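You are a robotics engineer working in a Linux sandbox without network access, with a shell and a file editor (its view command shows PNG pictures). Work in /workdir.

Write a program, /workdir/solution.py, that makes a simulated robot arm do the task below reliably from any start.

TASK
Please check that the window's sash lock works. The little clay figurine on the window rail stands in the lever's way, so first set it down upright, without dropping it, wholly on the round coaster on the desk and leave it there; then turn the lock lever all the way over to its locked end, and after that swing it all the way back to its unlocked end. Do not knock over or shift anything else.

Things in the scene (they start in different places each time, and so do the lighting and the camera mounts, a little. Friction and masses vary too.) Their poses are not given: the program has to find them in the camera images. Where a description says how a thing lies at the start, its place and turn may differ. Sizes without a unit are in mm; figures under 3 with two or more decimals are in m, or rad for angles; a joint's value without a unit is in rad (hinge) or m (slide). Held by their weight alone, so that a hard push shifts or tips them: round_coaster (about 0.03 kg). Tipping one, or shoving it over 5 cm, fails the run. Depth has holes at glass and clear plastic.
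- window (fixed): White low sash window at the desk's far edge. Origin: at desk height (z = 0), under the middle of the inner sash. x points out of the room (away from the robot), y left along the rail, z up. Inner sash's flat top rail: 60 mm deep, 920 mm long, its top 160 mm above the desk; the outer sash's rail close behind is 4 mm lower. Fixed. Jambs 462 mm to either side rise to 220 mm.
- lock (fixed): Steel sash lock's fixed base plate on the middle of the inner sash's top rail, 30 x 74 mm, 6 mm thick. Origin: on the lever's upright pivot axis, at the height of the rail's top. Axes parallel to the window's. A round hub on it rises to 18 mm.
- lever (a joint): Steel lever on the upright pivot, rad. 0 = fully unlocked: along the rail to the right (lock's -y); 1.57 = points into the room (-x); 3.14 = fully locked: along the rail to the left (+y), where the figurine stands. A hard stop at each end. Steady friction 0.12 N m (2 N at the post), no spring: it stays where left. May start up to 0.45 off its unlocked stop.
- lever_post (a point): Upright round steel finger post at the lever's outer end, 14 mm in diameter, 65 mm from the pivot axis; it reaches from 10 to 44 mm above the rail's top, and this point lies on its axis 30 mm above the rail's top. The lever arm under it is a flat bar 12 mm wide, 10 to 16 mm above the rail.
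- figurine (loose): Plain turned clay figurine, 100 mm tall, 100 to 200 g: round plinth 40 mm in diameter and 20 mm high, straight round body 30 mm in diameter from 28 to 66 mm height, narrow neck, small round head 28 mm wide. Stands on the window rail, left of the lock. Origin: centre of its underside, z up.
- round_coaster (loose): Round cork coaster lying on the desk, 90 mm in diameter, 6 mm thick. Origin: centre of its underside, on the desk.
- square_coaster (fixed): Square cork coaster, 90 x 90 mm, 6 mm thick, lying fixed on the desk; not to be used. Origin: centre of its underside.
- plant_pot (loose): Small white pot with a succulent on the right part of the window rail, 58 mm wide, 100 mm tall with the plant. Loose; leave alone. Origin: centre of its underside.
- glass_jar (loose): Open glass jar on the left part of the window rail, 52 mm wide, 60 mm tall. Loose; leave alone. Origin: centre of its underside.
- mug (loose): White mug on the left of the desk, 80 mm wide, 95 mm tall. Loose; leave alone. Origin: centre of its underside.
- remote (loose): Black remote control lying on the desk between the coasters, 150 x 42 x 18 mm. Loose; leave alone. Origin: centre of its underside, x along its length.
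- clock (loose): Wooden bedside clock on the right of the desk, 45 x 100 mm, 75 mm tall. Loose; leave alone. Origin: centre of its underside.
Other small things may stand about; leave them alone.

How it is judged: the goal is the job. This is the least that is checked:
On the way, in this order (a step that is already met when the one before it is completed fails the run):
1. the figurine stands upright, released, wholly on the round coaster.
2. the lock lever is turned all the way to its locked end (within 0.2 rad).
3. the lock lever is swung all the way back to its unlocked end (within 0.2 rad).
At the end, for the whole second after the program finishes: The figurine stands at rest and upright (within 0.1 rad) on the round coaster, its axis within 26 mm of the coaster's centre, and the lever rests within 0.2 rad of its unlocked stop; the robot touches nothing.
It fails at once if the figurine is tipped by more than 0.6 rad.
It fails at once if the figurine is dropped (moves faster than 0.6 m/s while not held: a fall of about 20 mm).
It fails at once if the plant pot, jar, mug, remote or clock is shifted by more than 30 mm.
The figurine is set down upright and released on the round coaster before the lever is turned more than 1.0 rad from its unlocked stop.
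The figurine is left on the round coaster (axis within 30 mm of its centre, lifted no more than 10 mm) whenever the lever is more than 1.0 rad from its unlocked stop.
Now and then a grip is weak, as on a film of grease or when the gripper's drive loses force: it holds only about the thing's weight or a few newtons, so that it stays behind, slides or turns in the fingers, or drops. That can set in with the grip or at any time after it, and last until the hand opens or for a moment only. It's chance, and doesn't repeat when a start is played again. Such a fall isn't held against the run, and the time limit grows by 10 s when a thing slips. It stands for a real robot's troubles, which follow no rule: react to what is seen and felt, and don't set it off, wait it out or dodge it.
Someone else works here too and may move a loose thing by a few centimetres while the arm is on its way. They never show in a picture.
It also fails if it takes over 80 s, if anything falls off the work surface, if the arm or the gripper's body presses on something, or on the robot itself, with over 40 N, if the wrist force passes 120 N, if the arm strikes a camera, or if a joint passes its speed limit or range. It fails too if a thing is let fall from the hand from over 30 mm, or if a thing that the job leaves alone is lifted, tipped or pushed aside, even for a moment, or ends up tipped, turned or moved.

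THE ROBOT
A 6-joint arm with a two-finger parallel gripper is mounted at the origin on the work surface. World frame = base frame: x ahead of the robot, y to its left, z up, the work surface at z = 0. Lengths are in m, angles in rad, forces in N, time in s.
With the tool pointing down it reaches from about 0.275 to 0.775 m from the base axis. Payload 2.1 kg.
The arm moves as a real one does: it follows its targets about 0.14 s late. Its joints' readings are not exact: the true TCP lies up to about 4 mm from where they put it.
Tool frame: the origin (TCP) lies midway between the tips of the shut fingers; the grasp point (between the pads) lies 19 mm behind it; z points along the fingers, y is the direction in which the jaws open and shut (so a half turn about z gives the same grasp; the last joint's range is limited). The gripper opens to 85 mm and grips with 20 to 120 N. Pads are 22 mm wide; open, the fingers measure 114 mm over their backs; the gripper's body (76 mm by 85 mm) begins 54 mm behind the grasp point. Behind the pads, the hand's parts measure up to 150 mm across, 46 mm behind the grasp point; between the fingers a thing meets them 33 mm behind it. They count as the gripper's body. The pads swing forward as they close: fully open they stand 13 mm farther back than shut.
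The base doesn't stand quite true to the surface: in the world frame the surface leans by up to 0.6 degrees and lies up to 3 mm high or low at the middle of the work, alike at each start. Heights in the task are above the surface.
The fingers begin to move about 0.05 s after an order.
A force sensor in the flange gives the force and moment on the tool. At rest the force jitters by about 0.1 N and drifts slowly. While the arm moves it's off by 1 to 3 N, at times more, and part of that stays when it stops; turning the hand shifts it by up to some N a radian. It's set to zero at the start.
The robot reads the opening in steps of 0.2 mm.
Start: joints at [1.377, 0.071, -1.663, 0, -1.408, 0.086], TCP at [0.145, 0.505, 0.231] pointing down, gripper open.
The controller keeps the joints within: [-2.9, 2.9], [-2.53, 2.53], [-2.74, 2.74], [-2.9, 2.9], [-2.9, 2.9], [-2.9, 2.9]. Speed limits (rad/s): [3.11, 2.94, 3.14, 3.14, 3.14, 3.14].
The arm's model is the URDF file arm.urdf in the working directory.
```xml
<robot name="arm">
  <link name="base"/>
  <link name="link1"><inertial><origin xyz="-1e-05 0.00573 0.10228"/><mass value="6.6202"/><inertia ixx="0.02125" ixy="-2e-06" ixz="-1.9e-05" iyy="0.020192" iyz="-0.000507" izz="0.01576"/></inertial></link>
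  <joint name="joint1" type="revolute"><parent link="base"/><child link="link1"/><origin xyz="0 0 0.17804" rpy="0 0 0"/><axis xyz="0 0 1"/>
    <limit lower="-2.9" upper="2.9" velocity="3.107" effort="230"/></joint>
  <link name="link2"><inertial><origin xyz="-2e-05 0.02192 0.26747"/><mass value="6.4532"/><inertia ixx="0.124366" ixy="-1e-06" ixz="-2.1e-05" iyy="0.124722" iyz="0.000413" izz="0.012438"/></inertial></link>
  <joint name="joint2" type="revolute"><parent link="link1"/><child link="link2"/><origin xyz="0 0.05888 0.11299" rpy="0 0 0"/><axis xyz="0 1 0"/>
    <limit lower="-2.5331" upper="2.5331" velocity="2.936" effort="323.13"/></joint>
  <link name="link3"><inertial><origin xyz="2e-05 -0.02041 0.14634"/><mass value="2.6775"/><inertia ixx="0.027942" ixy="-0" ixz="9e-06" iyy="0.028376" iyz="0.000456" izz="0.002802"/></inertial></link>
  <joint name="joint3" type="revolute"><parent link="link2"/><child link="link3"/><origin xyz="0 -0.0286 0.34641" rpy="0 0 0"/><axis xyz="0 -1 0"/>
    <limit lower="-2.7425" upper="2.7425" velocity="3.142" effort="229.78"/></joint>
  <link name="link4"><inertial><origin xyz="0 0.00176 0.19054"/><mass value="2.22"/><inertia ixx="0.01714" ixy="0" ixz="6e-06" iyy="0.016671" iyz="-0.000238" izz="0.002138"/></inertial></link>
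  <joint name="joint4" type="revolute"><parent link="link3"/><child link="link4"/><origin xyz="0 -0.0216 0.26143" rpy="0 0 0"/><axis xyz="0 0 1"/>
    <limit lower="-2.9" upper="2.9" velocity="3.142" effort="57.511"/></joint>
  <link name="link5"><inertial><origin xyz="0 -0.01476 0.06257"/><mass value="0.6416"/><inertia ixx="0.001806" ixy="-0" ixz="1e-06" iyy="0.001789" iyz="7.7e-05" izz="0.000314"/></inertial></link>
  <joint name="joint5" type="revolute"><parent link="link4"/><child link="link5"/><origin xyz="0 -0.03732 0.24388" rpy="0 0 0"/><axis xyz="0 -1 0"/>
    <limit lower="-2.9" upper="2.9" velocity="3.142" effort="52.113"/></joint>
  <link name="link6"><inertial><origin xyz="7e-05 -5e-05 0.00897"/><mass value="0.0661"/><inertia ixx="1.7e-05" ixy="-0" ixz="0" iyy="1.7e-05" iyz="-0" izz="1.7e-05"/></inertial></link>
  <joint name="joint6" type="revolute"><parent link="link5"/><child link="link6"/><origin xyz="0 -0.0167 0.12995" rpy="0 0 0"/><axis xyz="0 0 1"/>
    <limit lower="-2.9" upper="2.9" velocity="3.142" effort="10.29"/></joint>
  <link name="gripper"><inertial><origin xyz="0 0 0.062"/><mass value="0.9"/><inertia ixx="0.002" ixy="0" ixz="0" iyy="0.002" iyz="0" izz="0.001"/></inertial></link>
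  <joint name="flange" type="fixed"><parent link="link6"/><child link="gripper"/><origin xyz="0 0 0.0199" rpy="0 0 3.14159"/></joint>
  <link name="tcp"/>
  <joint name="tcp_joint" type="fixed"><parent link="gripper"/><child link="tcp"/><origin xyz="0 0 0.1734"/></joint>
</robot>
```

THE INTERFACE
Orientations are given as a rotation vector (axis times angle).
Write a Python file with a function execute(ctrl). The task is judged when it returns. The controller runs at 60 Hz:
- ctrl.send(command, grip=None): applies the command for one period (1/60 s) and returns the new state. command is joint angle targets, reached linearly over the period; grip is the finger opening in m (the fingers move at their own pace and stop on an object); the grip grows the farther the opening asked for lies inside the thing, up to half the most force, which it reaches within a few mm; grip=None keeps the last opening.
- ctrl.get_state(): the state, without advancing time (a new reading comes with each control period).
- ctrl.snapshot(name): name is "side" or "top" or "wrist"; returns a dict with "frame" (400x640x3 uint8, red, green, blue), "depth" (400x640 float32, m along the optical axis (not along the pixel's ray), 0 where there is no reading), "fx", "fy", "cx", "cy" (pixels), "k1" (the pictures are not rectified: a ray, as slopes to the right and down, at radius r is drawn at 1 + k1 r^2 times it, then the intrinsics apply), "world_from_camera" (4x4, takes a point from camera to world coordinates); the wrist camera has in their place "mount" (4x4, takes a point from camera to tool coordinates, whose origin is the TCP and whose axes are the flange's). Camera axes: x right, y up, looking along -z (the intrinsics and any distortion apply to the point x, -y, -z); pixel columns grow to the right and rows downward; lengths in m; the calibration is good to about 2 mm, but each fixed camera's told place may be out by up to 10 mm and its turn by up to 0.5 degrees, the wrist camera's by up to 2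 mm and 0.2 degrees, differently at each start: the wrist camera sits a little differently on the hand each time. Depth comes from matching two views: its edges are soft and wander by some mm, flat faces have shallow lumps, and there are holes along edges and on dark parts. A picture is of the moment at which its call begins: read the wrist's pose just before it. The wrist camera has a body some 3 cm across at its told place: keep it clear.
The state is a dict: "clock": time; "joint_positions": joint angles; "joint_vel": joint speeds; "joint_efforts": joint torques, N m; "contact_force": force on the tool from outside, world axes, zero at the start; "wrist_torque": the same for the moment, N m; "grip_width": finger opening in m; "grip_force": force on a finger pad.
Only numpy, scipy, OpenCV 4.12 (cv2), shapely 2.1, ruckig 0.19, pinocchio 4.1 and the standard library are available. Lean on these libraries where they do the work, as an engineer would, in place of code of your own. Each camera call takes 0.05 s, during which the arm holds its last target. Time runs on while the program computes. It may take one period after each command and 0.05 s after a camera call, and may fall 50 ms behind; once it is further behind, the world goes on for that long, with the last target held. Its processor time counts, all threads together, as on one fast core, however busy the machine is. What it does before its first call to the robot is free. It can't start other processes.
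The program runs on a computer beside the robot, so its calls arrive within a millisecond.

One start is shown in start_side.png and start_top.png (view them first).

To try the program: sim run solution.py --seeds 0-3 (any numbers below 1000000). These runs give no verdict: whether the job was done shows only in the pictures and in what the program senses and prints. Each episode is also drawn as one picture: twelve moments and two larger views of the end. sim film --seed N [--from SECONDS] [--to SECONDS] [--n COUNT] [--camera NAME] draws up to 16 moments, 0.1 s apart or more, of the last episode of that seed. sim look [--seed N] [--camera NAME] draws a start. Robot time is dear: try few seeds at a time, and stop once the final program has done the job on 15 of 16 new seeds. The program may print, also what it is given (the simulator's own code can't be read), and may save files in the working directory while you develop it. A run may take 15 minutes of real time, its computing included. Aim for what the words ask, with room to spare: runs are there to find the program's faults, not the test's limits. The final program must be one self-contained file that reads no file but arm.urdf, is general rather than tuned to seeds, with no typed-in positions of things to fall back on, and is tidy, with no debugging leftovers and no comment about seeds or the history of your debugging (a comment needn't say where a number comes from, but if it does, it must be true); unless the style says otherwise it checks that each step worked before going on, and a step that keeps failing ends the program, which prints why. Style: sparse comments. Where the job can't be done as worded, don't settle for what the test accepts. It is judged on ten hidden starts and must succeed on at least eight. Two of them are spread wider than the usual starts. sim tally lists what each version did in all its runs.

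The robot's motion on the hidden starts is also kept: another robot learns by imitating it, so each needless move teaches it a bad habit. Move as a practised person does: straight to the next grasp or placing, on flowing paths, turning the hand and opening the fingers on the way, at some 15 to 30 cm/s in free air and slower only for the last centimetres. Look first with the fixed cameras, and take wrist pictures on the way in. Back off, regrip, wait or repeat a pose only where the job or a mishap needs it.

View /workdir/start_side.png

View /workdir/start_top.png

```bash
cd /workdir; ls -la; sim --help; cat arm.urdf | head -5; python3 -c "import matplotlib; print(matplotlib.__version__)"; nproc
```

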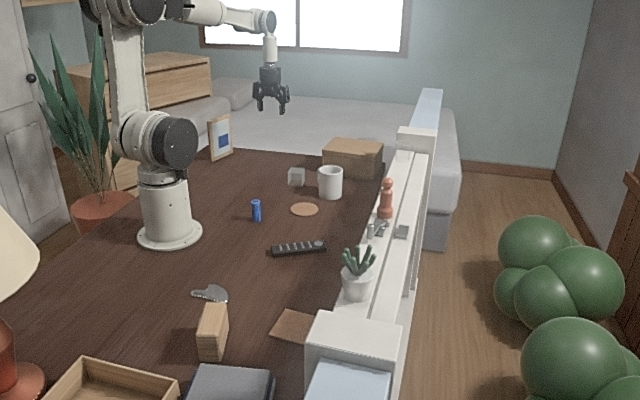

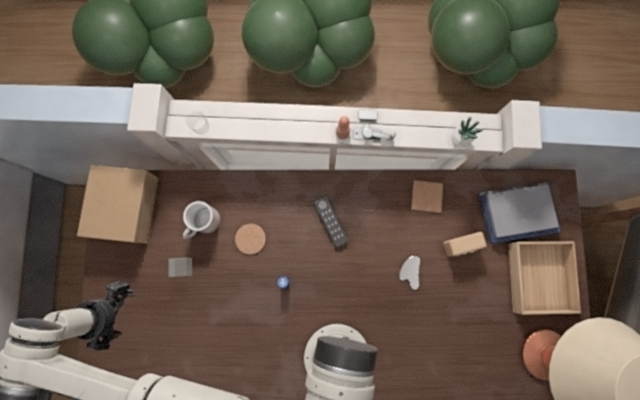

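```text
total 716
drwxr-xr-x  3 agent agent   4096 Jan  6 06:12 .
drwxr-xr-x 23 root  root    4096 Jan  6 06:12 ..
-rw-r--r--  1 agent agent   3038 Jan  1  1970 arm.urdf
drwxr-xr-x  2 agent agent   4096 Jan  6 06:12 pics
-rw-r--r--  1 agent agent 386917 Jan  1  1970 start_side.png
-rw-r--r--  1 agent agent 326349 Jan  1  1970 start_top.png
usage: sim [-h] {run,look,film,tally} ...

positional arguments:
  {run,look,film,tally}

options:
  -h, --help            show this help message and exit
<robot name="arm">
  <link name="base"/>
  <link name="link1"><inertial><origin xyz="-1e-05 0.00573 0.10228"/><mass value="6.6202"/><inertia ixx="0.02125" ixy="-2e-06" ixz="-1.9e-05" iyy="0.020192" iyz="-0.000507" izz="0.01576"/></inertial></link>
  <joint name="joint1" type="revolute"><parent link="base"/><child link="link1"/><origin xyz="0 0 0.17804" rpy="0 0 0"/><axis xyz="0 0 1"/>
    <limit lower="-2.9" upper="2.9" velocity="3.107" effort="230"/></joint>
4
Traceback (most recent call last):
  File "<string>", line 1, in <module>
    import matplotlib; print(matplotlib.__version__)
    ^^^^^^^^^^^^^^^^^
ModuleNotFoundError: No module named 'matplotlib'
```

```bash
cd /workdir; sim run --help; sim look --help; sim film --help; mkdir -p dev data; cat > dev/grab.py <<'E'
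import numpy as np, pickle, time, os
def execute(ctrl):
    d={n:ctrl.snapshot(n) for n in ("top","side","wrist")}
    d['state']=ctrl.get_state()
    k=len(os.listdir('data'))
    pickle.dump(d,open('data/g%03d_%d.pkl'%(k,os.getpid()),'wb'))
    print(k,d['state'])
    for n in ("top","side","wrist"):
        print(n,{k:v for k,v in d[n].items() if k not in('frame','depth')})
E
sim run dev/grab.py --seeds 0-1; ls data pics
```

```text
usage: sim run [-h] [--seeds SEEDS] [--film] program

positional arguments:
  program

options:
  -h, --help     show this help message and exit
  --seeds SEEDS
  --film
usage: sim look [-h] [--seed SEED] [--camera CAMERA]

options:
  -h, --help       show this help message and exit
  --seed SEED
  --camera CAMERA
usage: sim film [-h] [--seed SEED] [--from START] [--to STOP] [--n N]
                [--camera CAMERA]

options:
  -h, --help       show this help message and exit
  --seed SEED
  --from START
  --to STOP
  --n N
  --camera CAMERA
seed 0: ran (1.45 s)
  peaks (forces smoothed over 0.04 s; joint_speed as a share of its limit): {'wrist_N': 0.04, 'joint_speed': 0.0}
  printed:
    0 {'clock': 0.15, 'joint_positions': array([ 1.37749027e+00,  7.06138209e-02, -1.66330277e+00,  8.14741563e-05,
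           -1.40771317e+00,  8.65262816e-02]), 'joint_vel': array([ 3.81167436e-04, -7.21553970e-04, -7.33034497e-04, -2.07473823e-05,
           -1.85634103e-04,  8.38982401e-05]), 'joint_efforts': array([  0.11387242, -28.25460139,  23.87040589,  -0.75994   ,
            -0.04873965,  -0.04327123]), 'contact_force': array([-0.0051372 ,  0.06923433, -0.06724868]), 'wrist_torque': array([ 0.00587038, -0.00316241, -0.0024982 ]), 'grip_force': 0.0, 'grip_width': 0.085417}
    top {'fx': 423.9233853912229, 'fy': 423.9233853912229, 'cx': 325.47067097893057, 'cy': 194.06192794859493, 'k1': -0.05525319246485249, 'world_from_camera': array([[-0.01013629,  0.98256992, -0.18561681,  0.24682958],
           [-0.9999352 , -0.01092184, -0.00321005,  0.00613634],
           [-0.00518137,  0.18557224,  0.98261696,  1.25614847],
           [ 0.        ,  0.        ,  0.        ,  1.        ]])}
    side {'fx': 445.8690127128861, 'fy': 445.8690127128861, 'cx': 318.29100773572287, 'cy': 201.138468676218, 'k1': -0.0926783376361707, 'world_from_camera': array([[ 0.97798082, -0.10205801,  0.1820376 ,  0.6645727 ],
           [ 0.20853561,  0.44383296, -0.87150743, -0.97955505],
           [ 0.00815003,  0.89027887,  0.45534285,  0.65194158],
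           [ 0.        ,  0.        ,  0.        ,  1.        ]])}
    wrist {'fx': 314.61067718036145, 'fy': 314.61067718036145, 'cx': 323.10653092362816, 'cy': 200.14510224821373, 'k1': -0.05799193884208666, 'mount': array([[ 1.42800685e-04,  9.58761678e-01,  2.84211233e-01,
             7.26146216e-02],
           [ 9.99999977e-01, -1.81934248e-04,  1.11293641e-04,
            -1.38958046e-02],
           [ 1.58411835e-04,  2.84211211e-01, -9.58761682e-01,
            -1.42203455e-01],
           [ 0.00000000e+00,  0.00000000e+00,  0.00000000e+00,
             1.00000000e+00]])}
seed 1: ran (1.45 s)
  peaks (forces smoothed over 0.04 s; joint_speed as a share of its limit): {'wrist_N': 0.04, 'joint_speed': 0.0}
  printed:
    1 {'clock': 0.15, 'joint_positions': array([ 1.37749731e+00,  7.06167143e-02, -1.66332060e+00,  8.49051673e-05,
           -1.40773524e+00,  8.64981367e-02]), 'joint_vel': array([-0.00058185, -0.00090519,  0.0001017 , -0.0012752 , -0.00141026,
            0.00109442]), 'joint_efforts': array([-6.52925480e-02, -2.83474051e+01,  2.39719324e+01, -7.54789816e-01,
           -1.26304879e-02,  7.97785086e-02]), 'contact_force': array([ 0.06609262, -0.01519439,  0.00350753]), 'wrist_torque': array([-0.00240822,  0.00258142, -0.00237171]), 'grip_force': 0.0, 'grip_width': 0.085417}
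    top {'fx': 423.9233853912229, 'fy': 423.9233853912229, 'cx': 325.47067097893057, 'cy': 194.06192794859493, 'k1': -0.05525319246485249, 'world_from_camera': array([[-0.01967012,  0.98078293, -0.19410805,  0.22437853],
           [-0.99971021, -0.02198876, -0.00979756,  0.01810095],
           [-0.01387747,  0.19385908,  0.98093123,  1.27411356],
           [ 0.        ,  0.        ,  0.        ,  1.        ]])}
    side {'fx': 445.8690127128861, 'fy': 445.8690127128861, 'cx': 318.29100773572287, 'cy': 201.138468676218, 'k1': -0.0926783376361707, 'world_from_camera': array([[ 0.9813064 , -0.06798769,  0.18004285,  0.66425272],
           [ 0.19080279,  0.46590638, -0.8640171 , -0.96574023],
           [-0.02514059,  0.88221818,  0.47016915,  0.66693185],
           [ 0.        ,  0.        ,  0.        ,  1.        ]])}
    wrist {'fx': 314.61067718036145, 'fy': 314.61067718036145, 'cx': 323.10653092362816, 'cy': 200.14510224821373, 'k1': -0.05799193884208666, 'mount': array([[ 1.42800685e-04,  9.58761678e-01,  2.84211233e-01,
             7.26147174e-02],
           [ 9.99999977e-01, -1.81934248e-04,  1.11293641e-04,
            -1.38965807e-02],
           [ 1.58411835e-04,  2.84211211e-01, -9.58761682e-01,
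            -1.42203886e-01],
           [ 0.00000000e+00,  0.00000000e+00,  0.00000000e+00,
             1.00000000e+00]])}
2 run
data:
g000_939.pkl
g001_942.pkl

pics:
```

```bash
cd /workdir; sim run dev/grab.py --seeds 2-11 | grep -E "^seed|^    [0-9]+ " | cut -c1-40; ls data; cat > dev/mont.py <<'E'
import pickle,glob,cv2,numpy as np
fs=sorted(glob.glob('data/g*.pkl'))
ims=[pickle.load(open(f,'rb'))['top']['frame'][...,::-1] for f in fs]
cv2.imwrite('pics/m.png',np.vstack([np.hstack(ims[i:i+3]) for i in range(0,12,3)]))
ims=[pickle.load(open(f,'rb'))['side']['frame'][...,::-1] for f in fs]
cv2.imwrite('pics/m2.png',np.vstack([np.hstack(ims[i:i+3]) for i in range(0,12,3)]))
d=pickle.load(open(fs[0],'rb'))
rows=[]
for n in('top','side','wrist'):
    D=d[n]['depth'];lo,hi=np.percentile(D[D>0],[2,80])
    c=cv2.applyColorMap(np.clip((D-lo)/(hi-lo)*255,0,255).astype('u1'),cv2.COLORMAP_TURBO);c[D==0]=0
    rows.append(np.hstack([d[n]['frame'][...,::-1],c]))
cv2.imwrite('pics/m3.png',np.vstack(rows))
E
python3 dev/mont.py
```

View /workdir/pics/m.png

View /workdir/pics/m2.png

View /workdir/pics/m3.png

```text
seed 2: ran (1.45 s)
    2 {'clock': 0.15, 'joint_positions':
seed 3: ran (1.45 s)
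    3 {'clock': 0.15, 'joint_positions':
seed 4: ran (1.45 s)
    5 {'clock': 0.15, 'joint_positions':
seed 5: ran (1.45 s)
    4 {'clock': 0.15, 'joint_positions':
seed 6: ran (1.45 s)
    7 {'clock': 0.15, 'joint_positions':
seed 7: ran (1.45 s)
    6 {'clock': 0.15, 'joint_positions':
seed 8: ran (1.45 s)
    8 {'clock': 0.15, 'joint_positions':
seed 9: ran (1.45 s)
    9 {'clock': 0.15, 'joint_positions':
seed 10: ran (1.45 s)
    11 {'clock': 0.15, 'joint_positions'
seed 11: ran (1.45 s)
    10 {'clock': 0.15, 'joint_positions'
g000_939.pkl
g001_942.pkl
g002_1242.pkl
g003_1244.pkl
g004_1243.pkl
g005_1245.pkl
g006_1801.pkl
g007_1798.pkl
g008_1804.pkl
g009_1807.pkl
g010_2323.pkl
g011_2316.pkl
```

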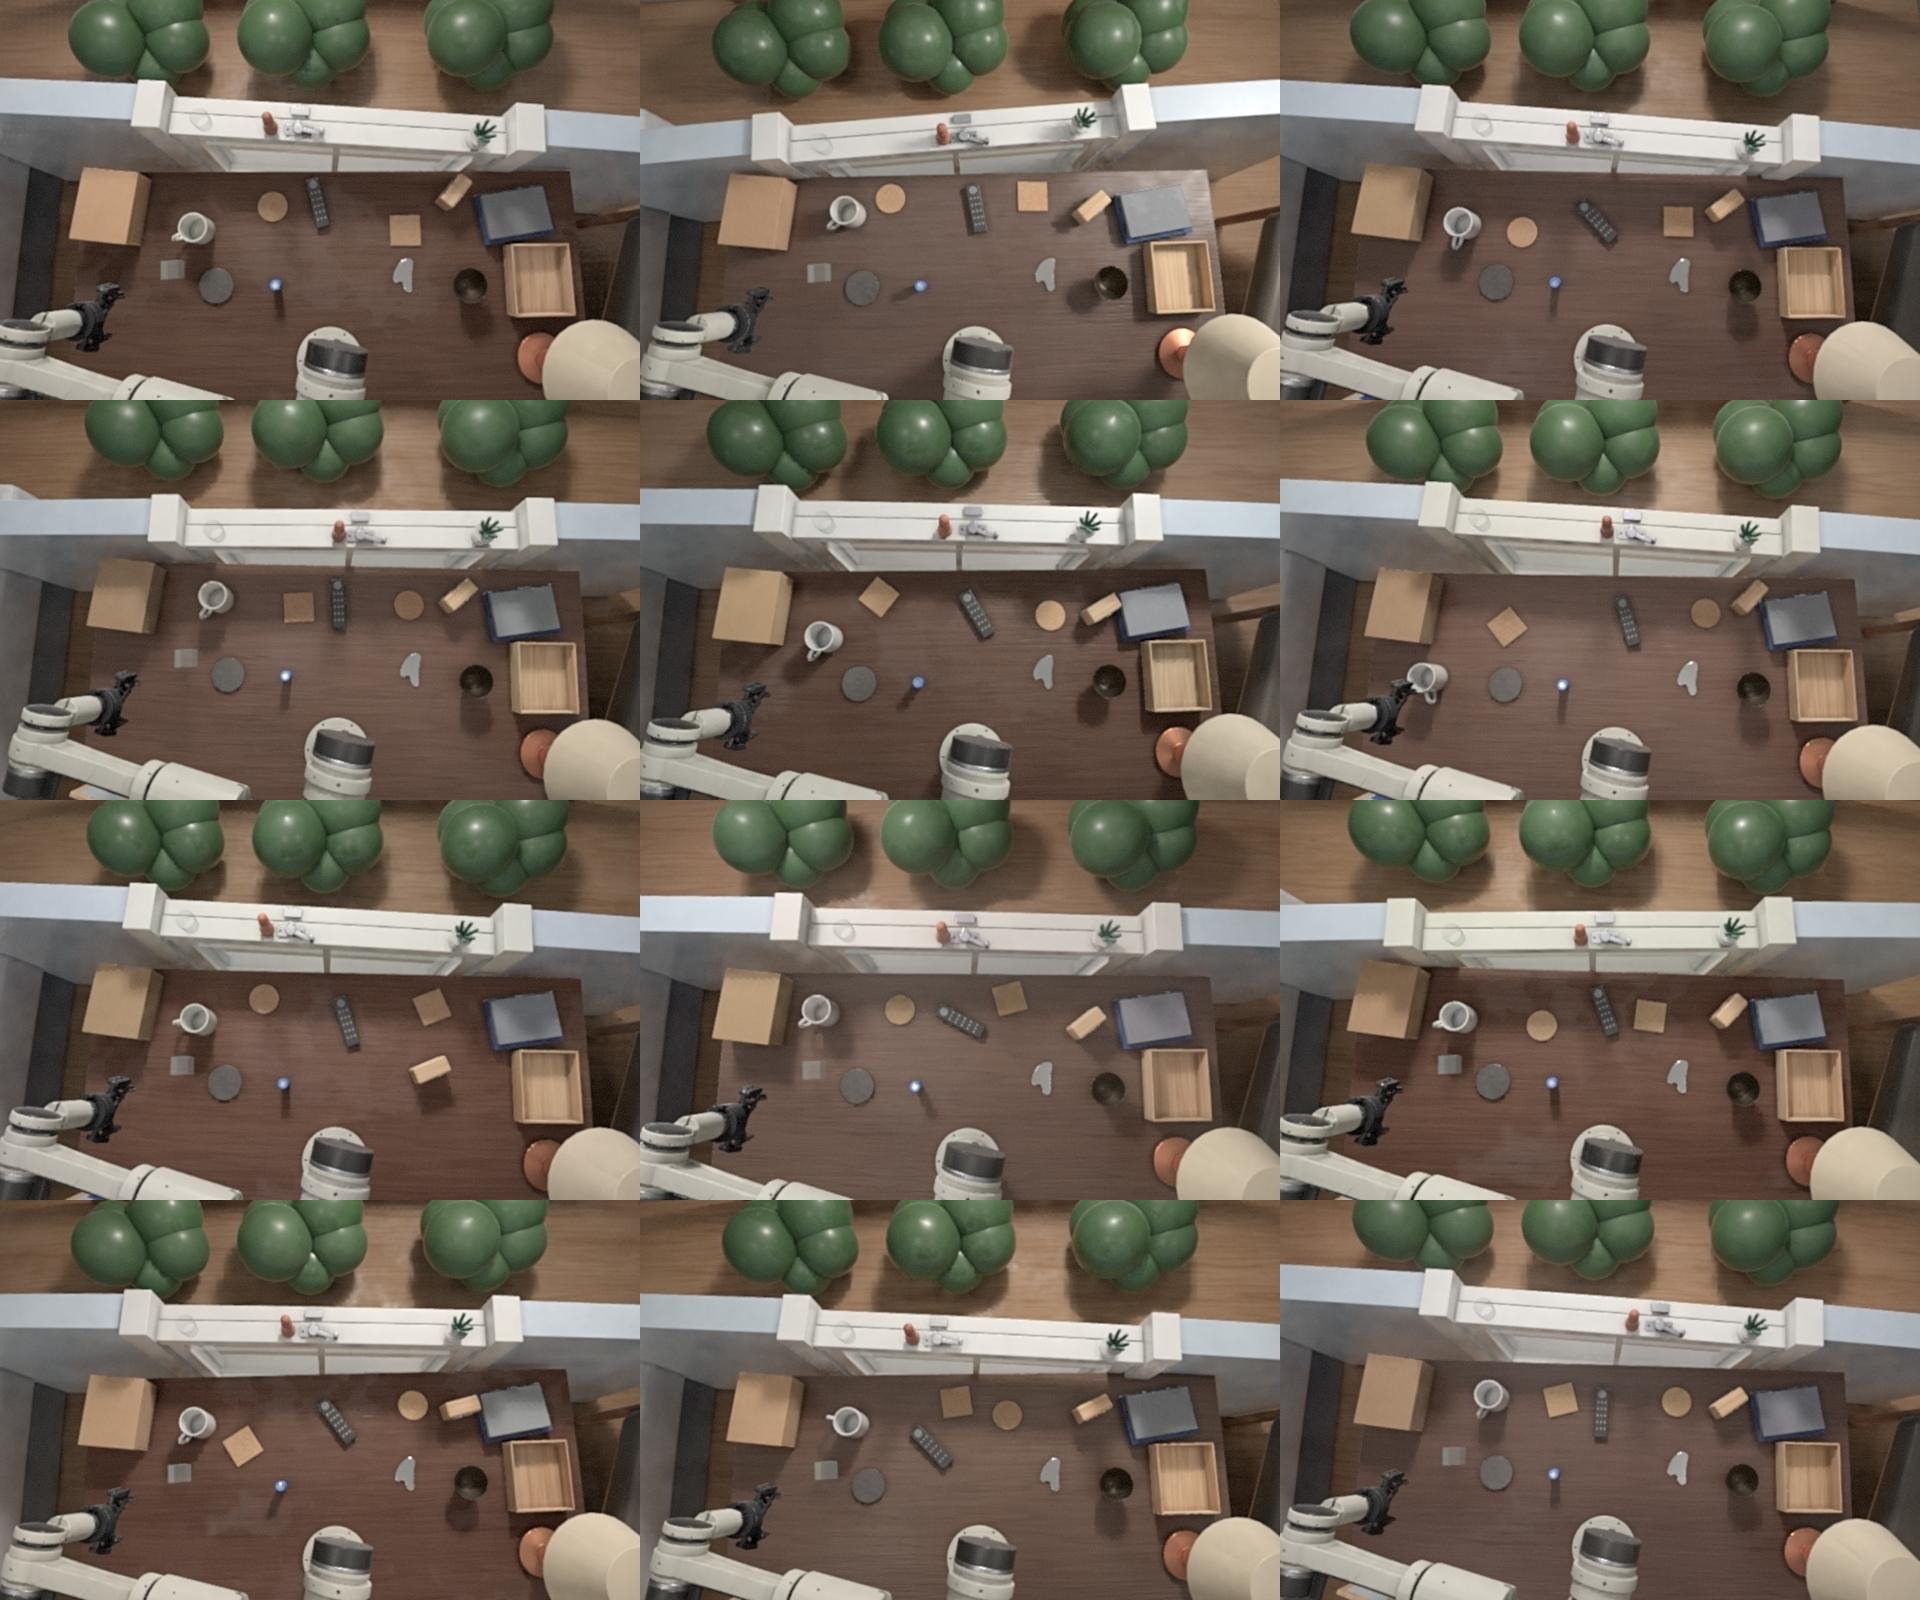

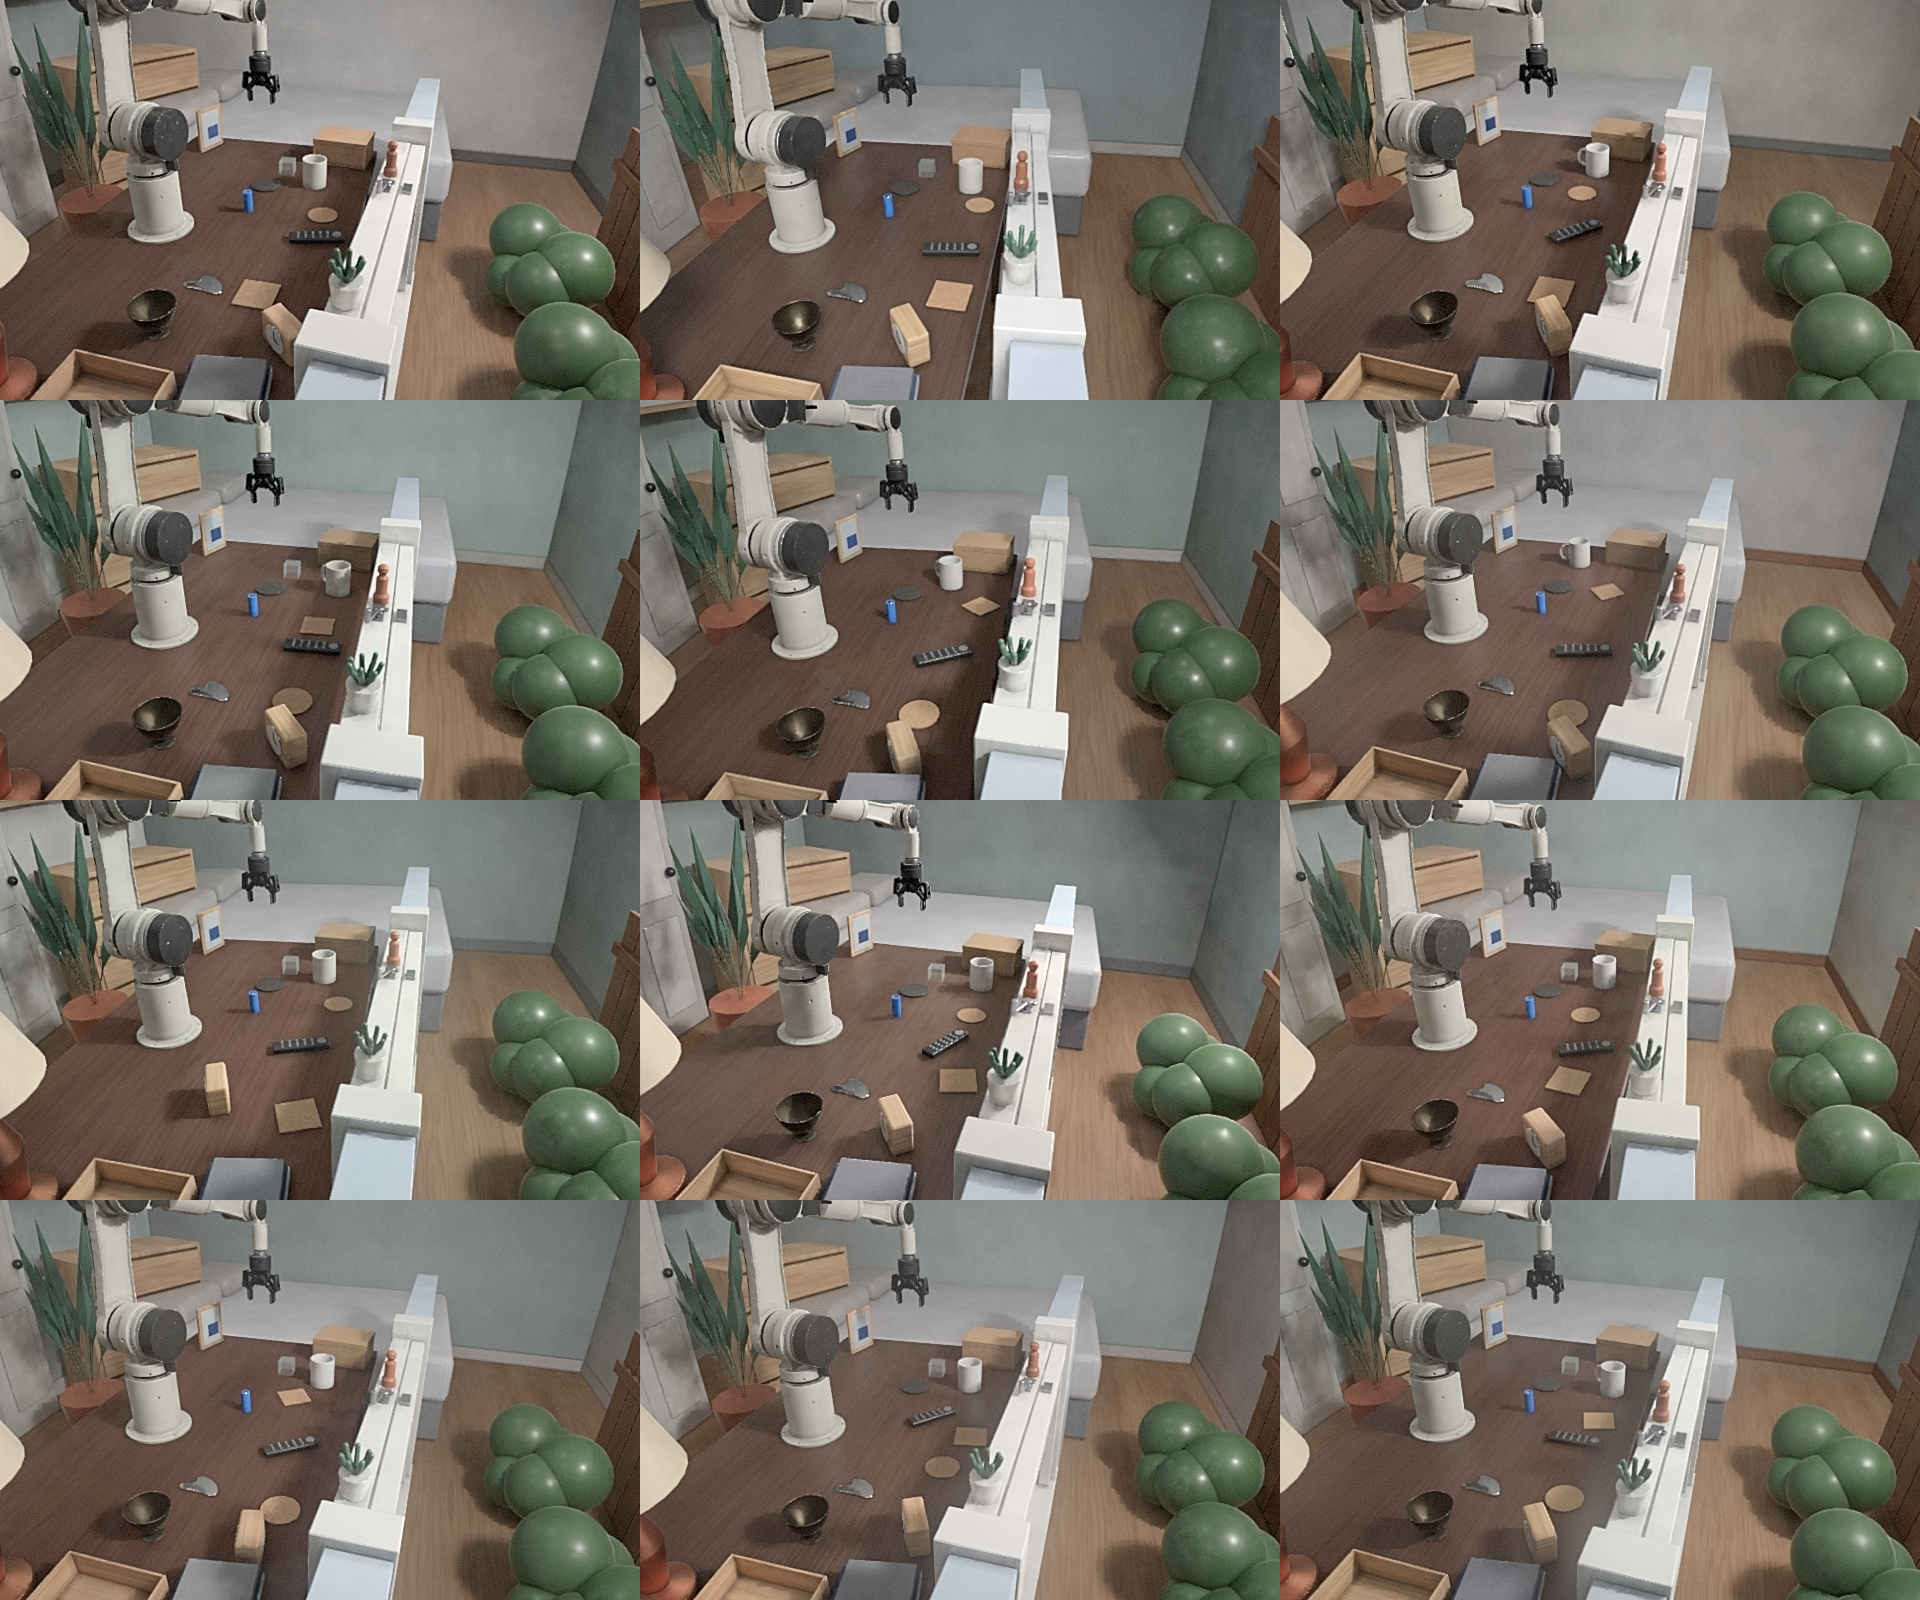

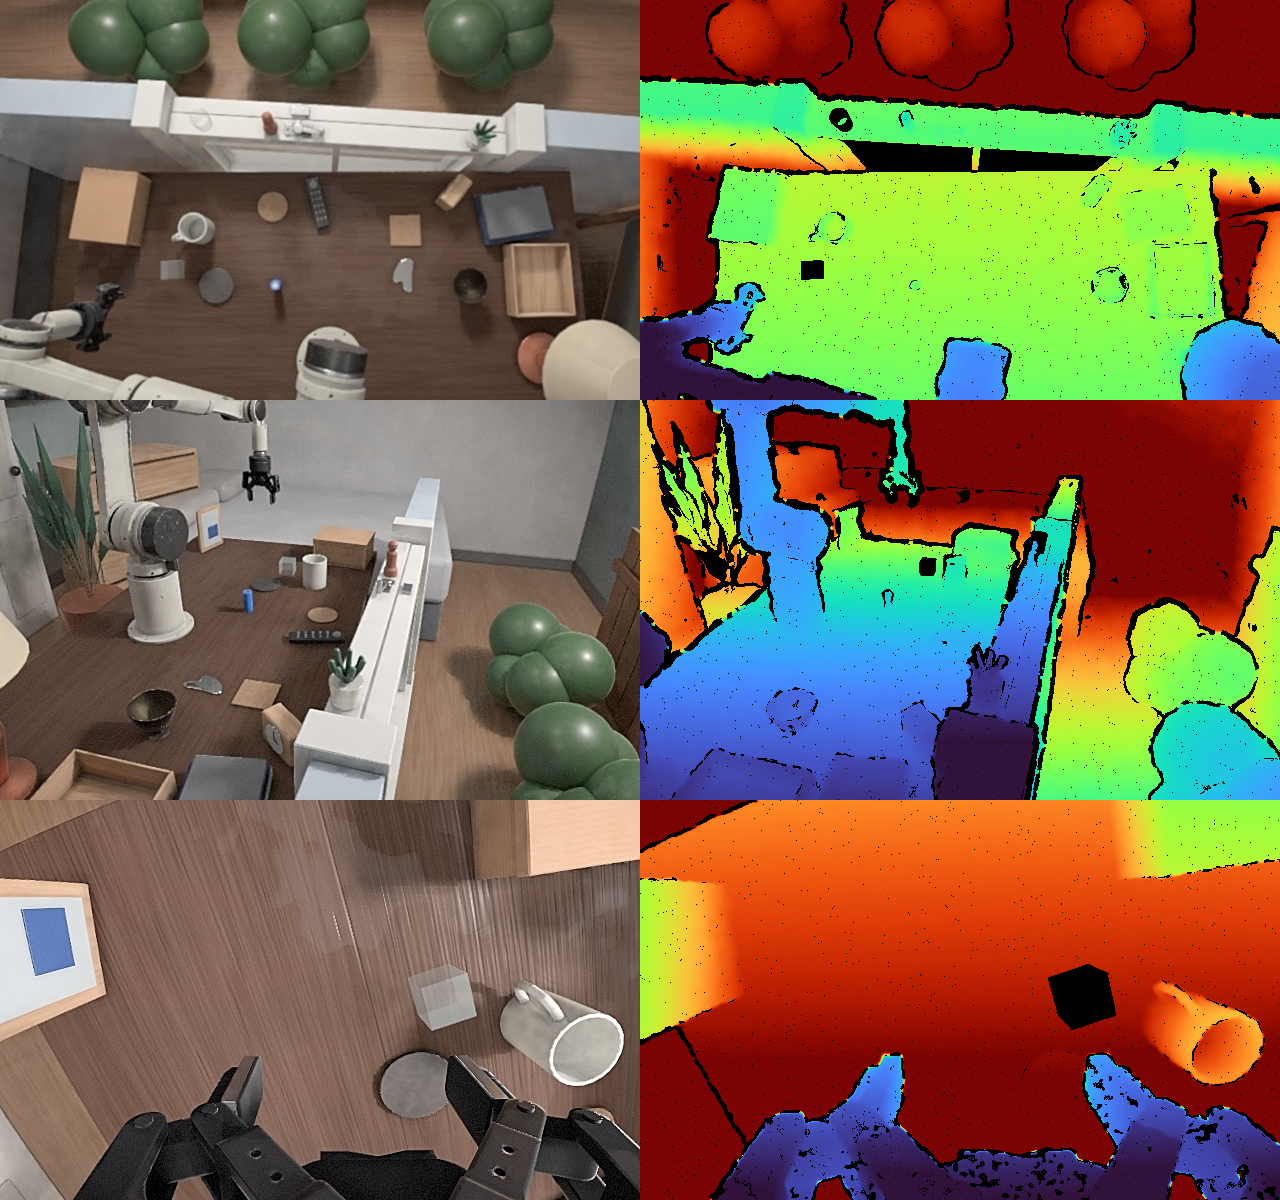

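```bash
cd /workdir; cat > dev/geo.py <<'E'
import pickle,glob,cv2,numpy as np
def cloud(s,T):
    v,u=np.mgrid[:400,:640]
    x=(u-s['cx'])/s['fx'];y=(v-s['cy'])/s['fy'];a,b=x,y
    for _ in range(8):
        f=1+s['k1']*(a*a+b*b);a,b=x/f,y/f
    D=s['depth']
    P=np.stack([a*D,-b*D,-D],-1)@T[:3,:3].T+T[:3,3]
    return P
if __name__=='__main__':
  ims=[]
  for f in sorted(glob.glob('data/g*.pkl')):
    d=pickle.load(open(f,'rb'));s=d['top'];P=cloud(s,s['world_from_camera'])
    ok=s['depth']>0
    m=ok&(abs(P[...,2])<.02)&(P[...,0]>0.1)&(P[...,0]<.5)&(abs(P[...,1])<.5)
    Q=P[m];A=np.c_[Q[:,:2],np.ones(len(Q))];c=np.linalg.lstsq(A,Q[:,2],rcond=None)[0]
    r=ok&(abs(P[...,2]-.16)<.015)&(P[...,0]>0.4)&(abs(P[...,1])<.3)
    hsv=cv2.cvtColor(s['frame'],cv2.COLOR_RGB2HSV)
    g=ok&(P[...,2]>.17)&(P[...,0]>.45)&(abs(P[...,1])<.3)&(hsv[...,1]>90)&(hsv[...,0]<15)
    print(c.round(4),np.std(A@c-Q[:,2]).round(4),'desk far',P[ok&(abs(P[...,2])<.01)&(abs(P[...,1])<.2)][:,0].max().round(3),np.percentile(P[r][:,0],[1,99]).round(3),np.median(P[r][:,2]).round(4),g.sum(),np.median(P[g],0).round(3),P[g][:,2].max().round(3),np.median(hsv[g],0))
    ims.append(cv2.resize(s['frame'][95:155,240:400,::-1],None,fx=4,fy=4,interpolation=cv2.INTER_CUBIC))
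  cv2.imwrite('pics/m.png',np.vstack([np.hstack(ims[i:i+3]) for i in range(0,12,3)]))
E
python3 dev/geo.py; python3 -c "
import pinocchio as pin,numpy as np
m=pin.buildModelFromUrdf('arm.urdf');d=m.createData();pin.framesForwardKinematics(m,d,np.array([1.377, 0.071, -1.663, 0, -1.408, 0.086]));print(d.oMf[m.getFrameId('tcp')])"
```

View /workdir/pics/m.png

```text
[-0.0006  0.0083  0.0095] 0.0035 desk far 0.602 [0.575 0.708] 0.1647 147 [0.627 0.153 0.215] 0.268 [  8. 107. 108.]
[0.0009 0.0139 0.005 ] 0.0041 desk far 0.755 [0.559 0.687] 0.1604 148 [0.589 0.087 0.228] 0.263 [  8.  107.5 128.5]
[0.0053 0.0075 0.0055] 0.0038 desk far 0.764 [0.566 0.692] 0.1648 141 [0.605 0.103 0.23 ] 0.27 [  8. 109. 119.]
[0.0019 0.0005 0.0087] 0.0035 desk far 0.574 [0.559 0.666] 0.1657 124 [0.585 0.002 0.228] 0.27 [  9. 105. 112.]
[ 0.0019  0.0065 -0.0082] 0.0051 desk far 0.751 [0.587 0.695] 0.1508 149 [0.612 0.066 0.213] 0.252 [  9. 115. 120.]
[-0.0026  0.0068  0.002 ] 0.0043 desk far 0.759 [0.575 0.697] 0.1568 126 [0.614 0.026 0.225] 0.259 [  7. 103. 103.]
[0.0072 0.0062 0.002 ] 0.0037 desk far 0.75 [0.574 0.686] 0.1624 166 [0.61  0.194 0.219] 0.265 [  8. 108. 122.]
[ 0.0015 -0.0004  0.0037] 0.0039 desk far 0.748 [0.576 0.681] 0.1618 74 [0.6   0.071 0.253] 0.267 [  8.   96.5 140. ]
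[0.0023 0.0055 0.0024] 0.0041 desk far 0.742 [0.566 0.68 ] 0.1597 157 [0.588 0.071 0.232] 0.262 [  9. 108. 117.]
[0.0051 0.0051 0.0031] 0.0037 desk far 0.615 [0.593 0.714] 0.1617 142 [0.633 0.116 0.225] 0.265 [  8. 106. 119.]
[-0.0046  0.0049  0.0028] 0.0042 desk far 0.726 [0.54  0.665] 0.1576 134 [0.589 0.173 0.231] 0.261 [  8. 106. 113.]
[0.0022 0.0119 0.0011] 0.0045 desk far 0.607 [0.587 0.707] 0.1586 112 [ 0.614 -0.058  0.228] 0.262 [  8.  100.  119.5]
  R =
    0.276157     0.961112  -7.8449e-05
    0.961112    -0.276157 -0.000399721
-0.000405841  3.49875e-05           -1
  p = 0.145221 0.504515 0.231214
```

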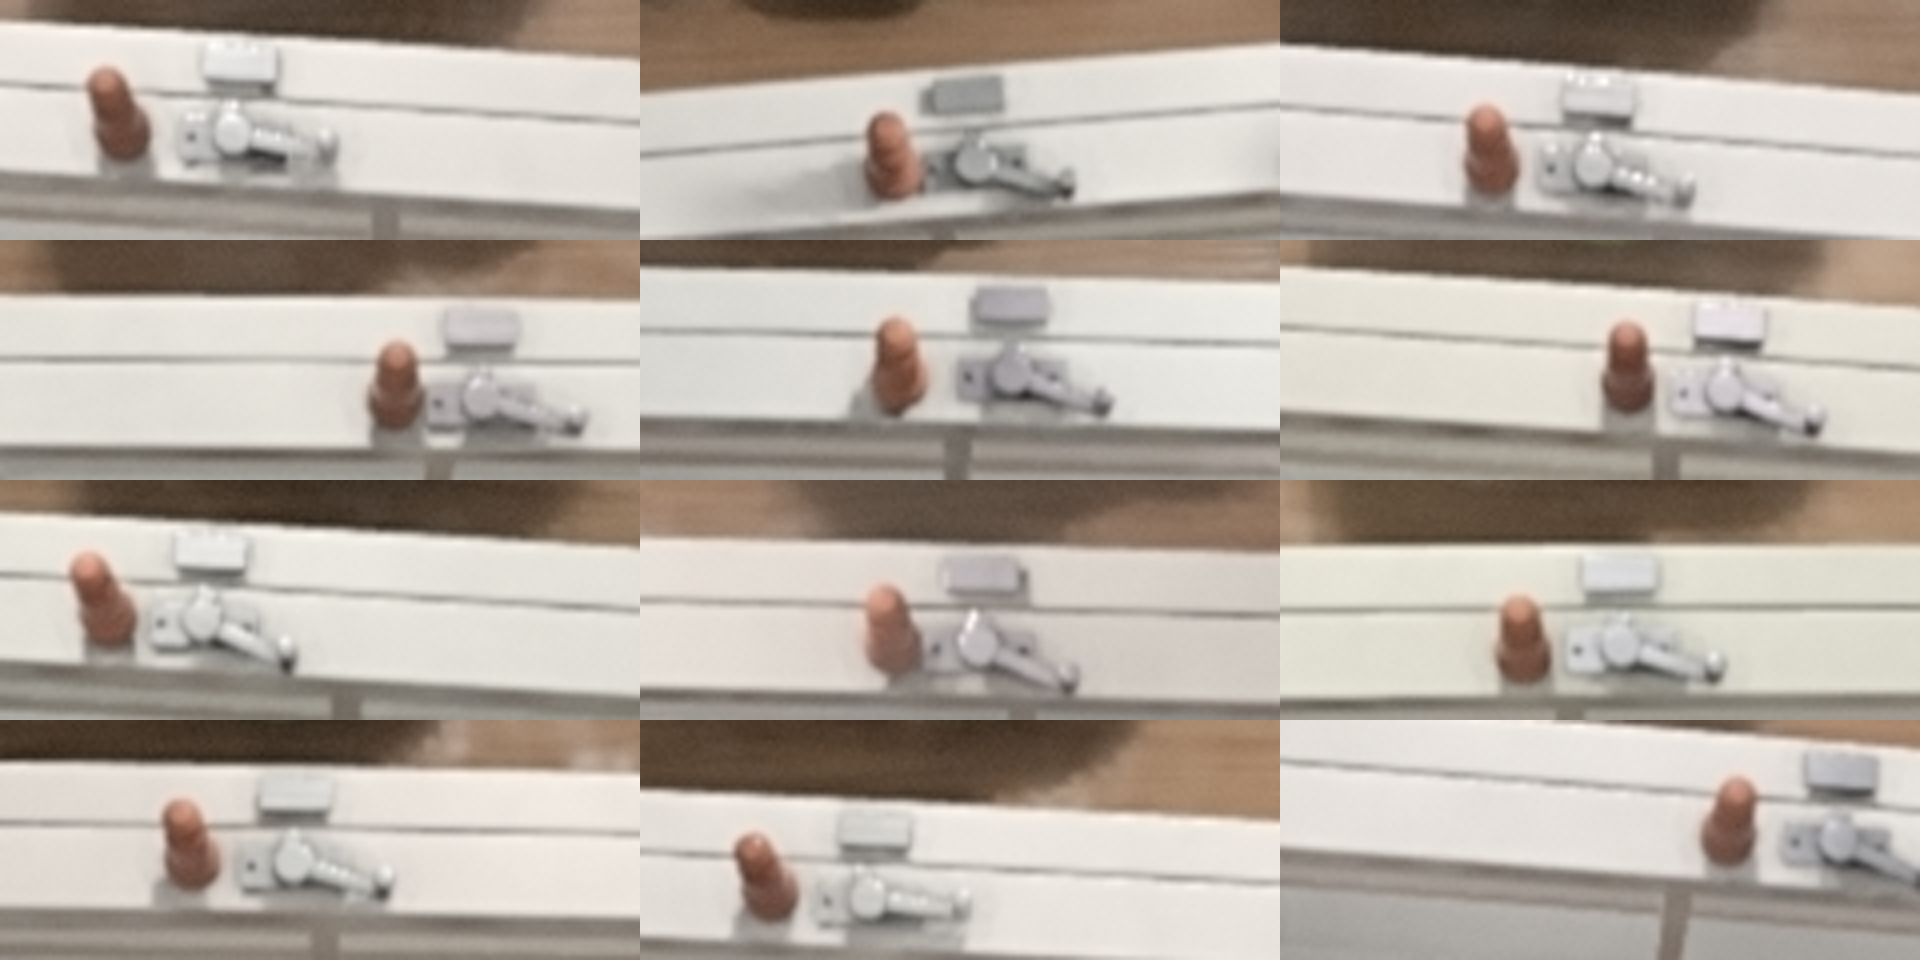

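```bash
cd /workdir; cat > dev/explore.py <<'E'
import numpy as np, pickle, time, os, cv2, pinocchio as pin
m=pin.buildModelFromUrdf('arm.urdf');dd=m.createData();F=m.getFrameId('tcp')
def fk(q):
    pin.framesForwardKinematics(m,dd,q);return dd.oMf[F].homogeneous.copy()
def ik(p,q):
    c,s=np.cos(p[3]),np.sin(p[3]);R=np.array([[c,s,0],[s,-c,0],[0,0,-1.]])
    for _ in range(6):
        T=fk(q);e=np.r_[p[:3]-T[:3,3],pin.log3(R@T[:3,:3].T)]
        q=q+np.linalg.solve(pin.computeFrameJacobian(m,dd,q,F,pin.LOCAL_WORLD_ALIGNED),e)
    return q
def cloud(s,T):
    v,u=np.mgrid[:400,:640]
    x=(u-s['cx'])/s['fx'];y=(v-s['cy'])/s['fy'];a,b=x,y
    for _ in range(4):
        f=1+s['k1']*(a*a+b*b);a,b=x/f,y/f
    D=s['depth']
    return np.stack([a*D,-b*D,-D],-1)@T[:3,:3].T+T[:3,3]
def execute(ctrl):
    s=ctrl.snapshot('top');P=cloud(s,s['world_from_camera']);hsv=cv2.cvtColor(s['frame'],cv2.COLOR_RGB2HSV)
    g=(s['depth']>0)&(P[...,2]>.17)&(P[...,0]>.45)&(abs(P[...,1])<.3)&(hsv[...,1]>90)&(hsv[...,0]<15)
    f=np.median(P[g],0)
    q=ctrl.get_state()['joint_positions'];T=fk(q);p=np.r_[T[:3,3],np.arctan2(T[1,0],T[0,0])]
    log=[];shots=[]
    def snap(tag):
        st=ctrl.get_state();w=ctrl.snapshot('wrist');shots.append((tag,fk(st['joint_positions']),st,w))
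    def go(t,dur,snaps=(),grip=None):
        nonlocal p,q
        n=int(dur*60);p0=p.copy()
        for i in range(1,n+1):
            u=i/n;p=p0+(np.array(t)-p0)*u**3*(10-15*u+6*u*u);q=ik(p,q)
            st=ctrl.send(q,grip);log.append((st['clock'],p,q,st))
            if any(int(x*n)==i for x in snaps):snap('mov')
    go([f[0],f[1],.36,0],3.5,(.6,.75));go(p,.5);snap('a')
    go([f[0],f[1],.29,0],.8);go(p,.4);snap('b')
    go([f[0],f[1]-.13,.29,0],.8,(.5,));go(p,.4);snap('c')
    go([f[0],f[1]-.13,.25,-1.4],1.5,grip=.04);go(p,.4);snap('d')
    go([f[0],f[1]-.13,.30,0],1.3,grip=0.016);go(p,.4);snap('e')
    pickle.dump((s,log,shots),open('data/e_%d.pkl'%(f[1]*1000),'wb'));print(f)
E
sim run dev/explore.py --seeds 0-3; ls data
```

```text
seed 0: ran (11.75 s)
  peaks (forces smoothed over 0.04 s; joint_speed as a share of its limit): {'wrist_N': 1.18, 'joint_speed': 0.6}
  printed:
    [0.62672188 0.15265058 0.21517494]
seed 1: ran (11.75 s)
  peaks (forces smoothed over 0.04 s; joint_speed as a share of its limit): {'wrist_N': 1.2, 'joint_speed': 0.6}
  printed:
    [0.5887114  0.08656825 0.22827444]
seed 2: ran (11.75 s)
  peaks (forces smoothed over 0.04 s; joint_speed as a share of its limit): {'wrist_N': 1.2, 'joint_speed': 0.6}
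  printed:
    [0.60459756 0.10269242 0.22984529]
seed 3: ran (11.75 s)
  peaks (forces smoothed over 0.04 s; joint_speed as a share of its limit): {'wrist_N': 1.3, 'joint_speed': 0.6}
  printed:
    [0.58539596 0.00208117 0.22837656]
seed 0 drawn, picture: /workdir/pics/film_16_0.png
seed 1 drawn, picture: /workdir/pics/film_16_1.png
seed 2 drawn, picture: /workdir/pics/film_16_2.png
seed 3 drawn, picture: /workdir/pics/film_16_3.png
4 run
e_102.pkl
e_152.pkl
e_2.pkl
e_86.pkl
g000_939.pkl
g001_942.pkl
g002_1242.pkl
g003_1244.pkl
g004_1243.pkl
g005_1245.pkl
g006_1801.pkl
g007_1798.pkl
g008_1804.pkl
g009_1807.pkl
g010_2323.pkl
g011_2316.pkl
```

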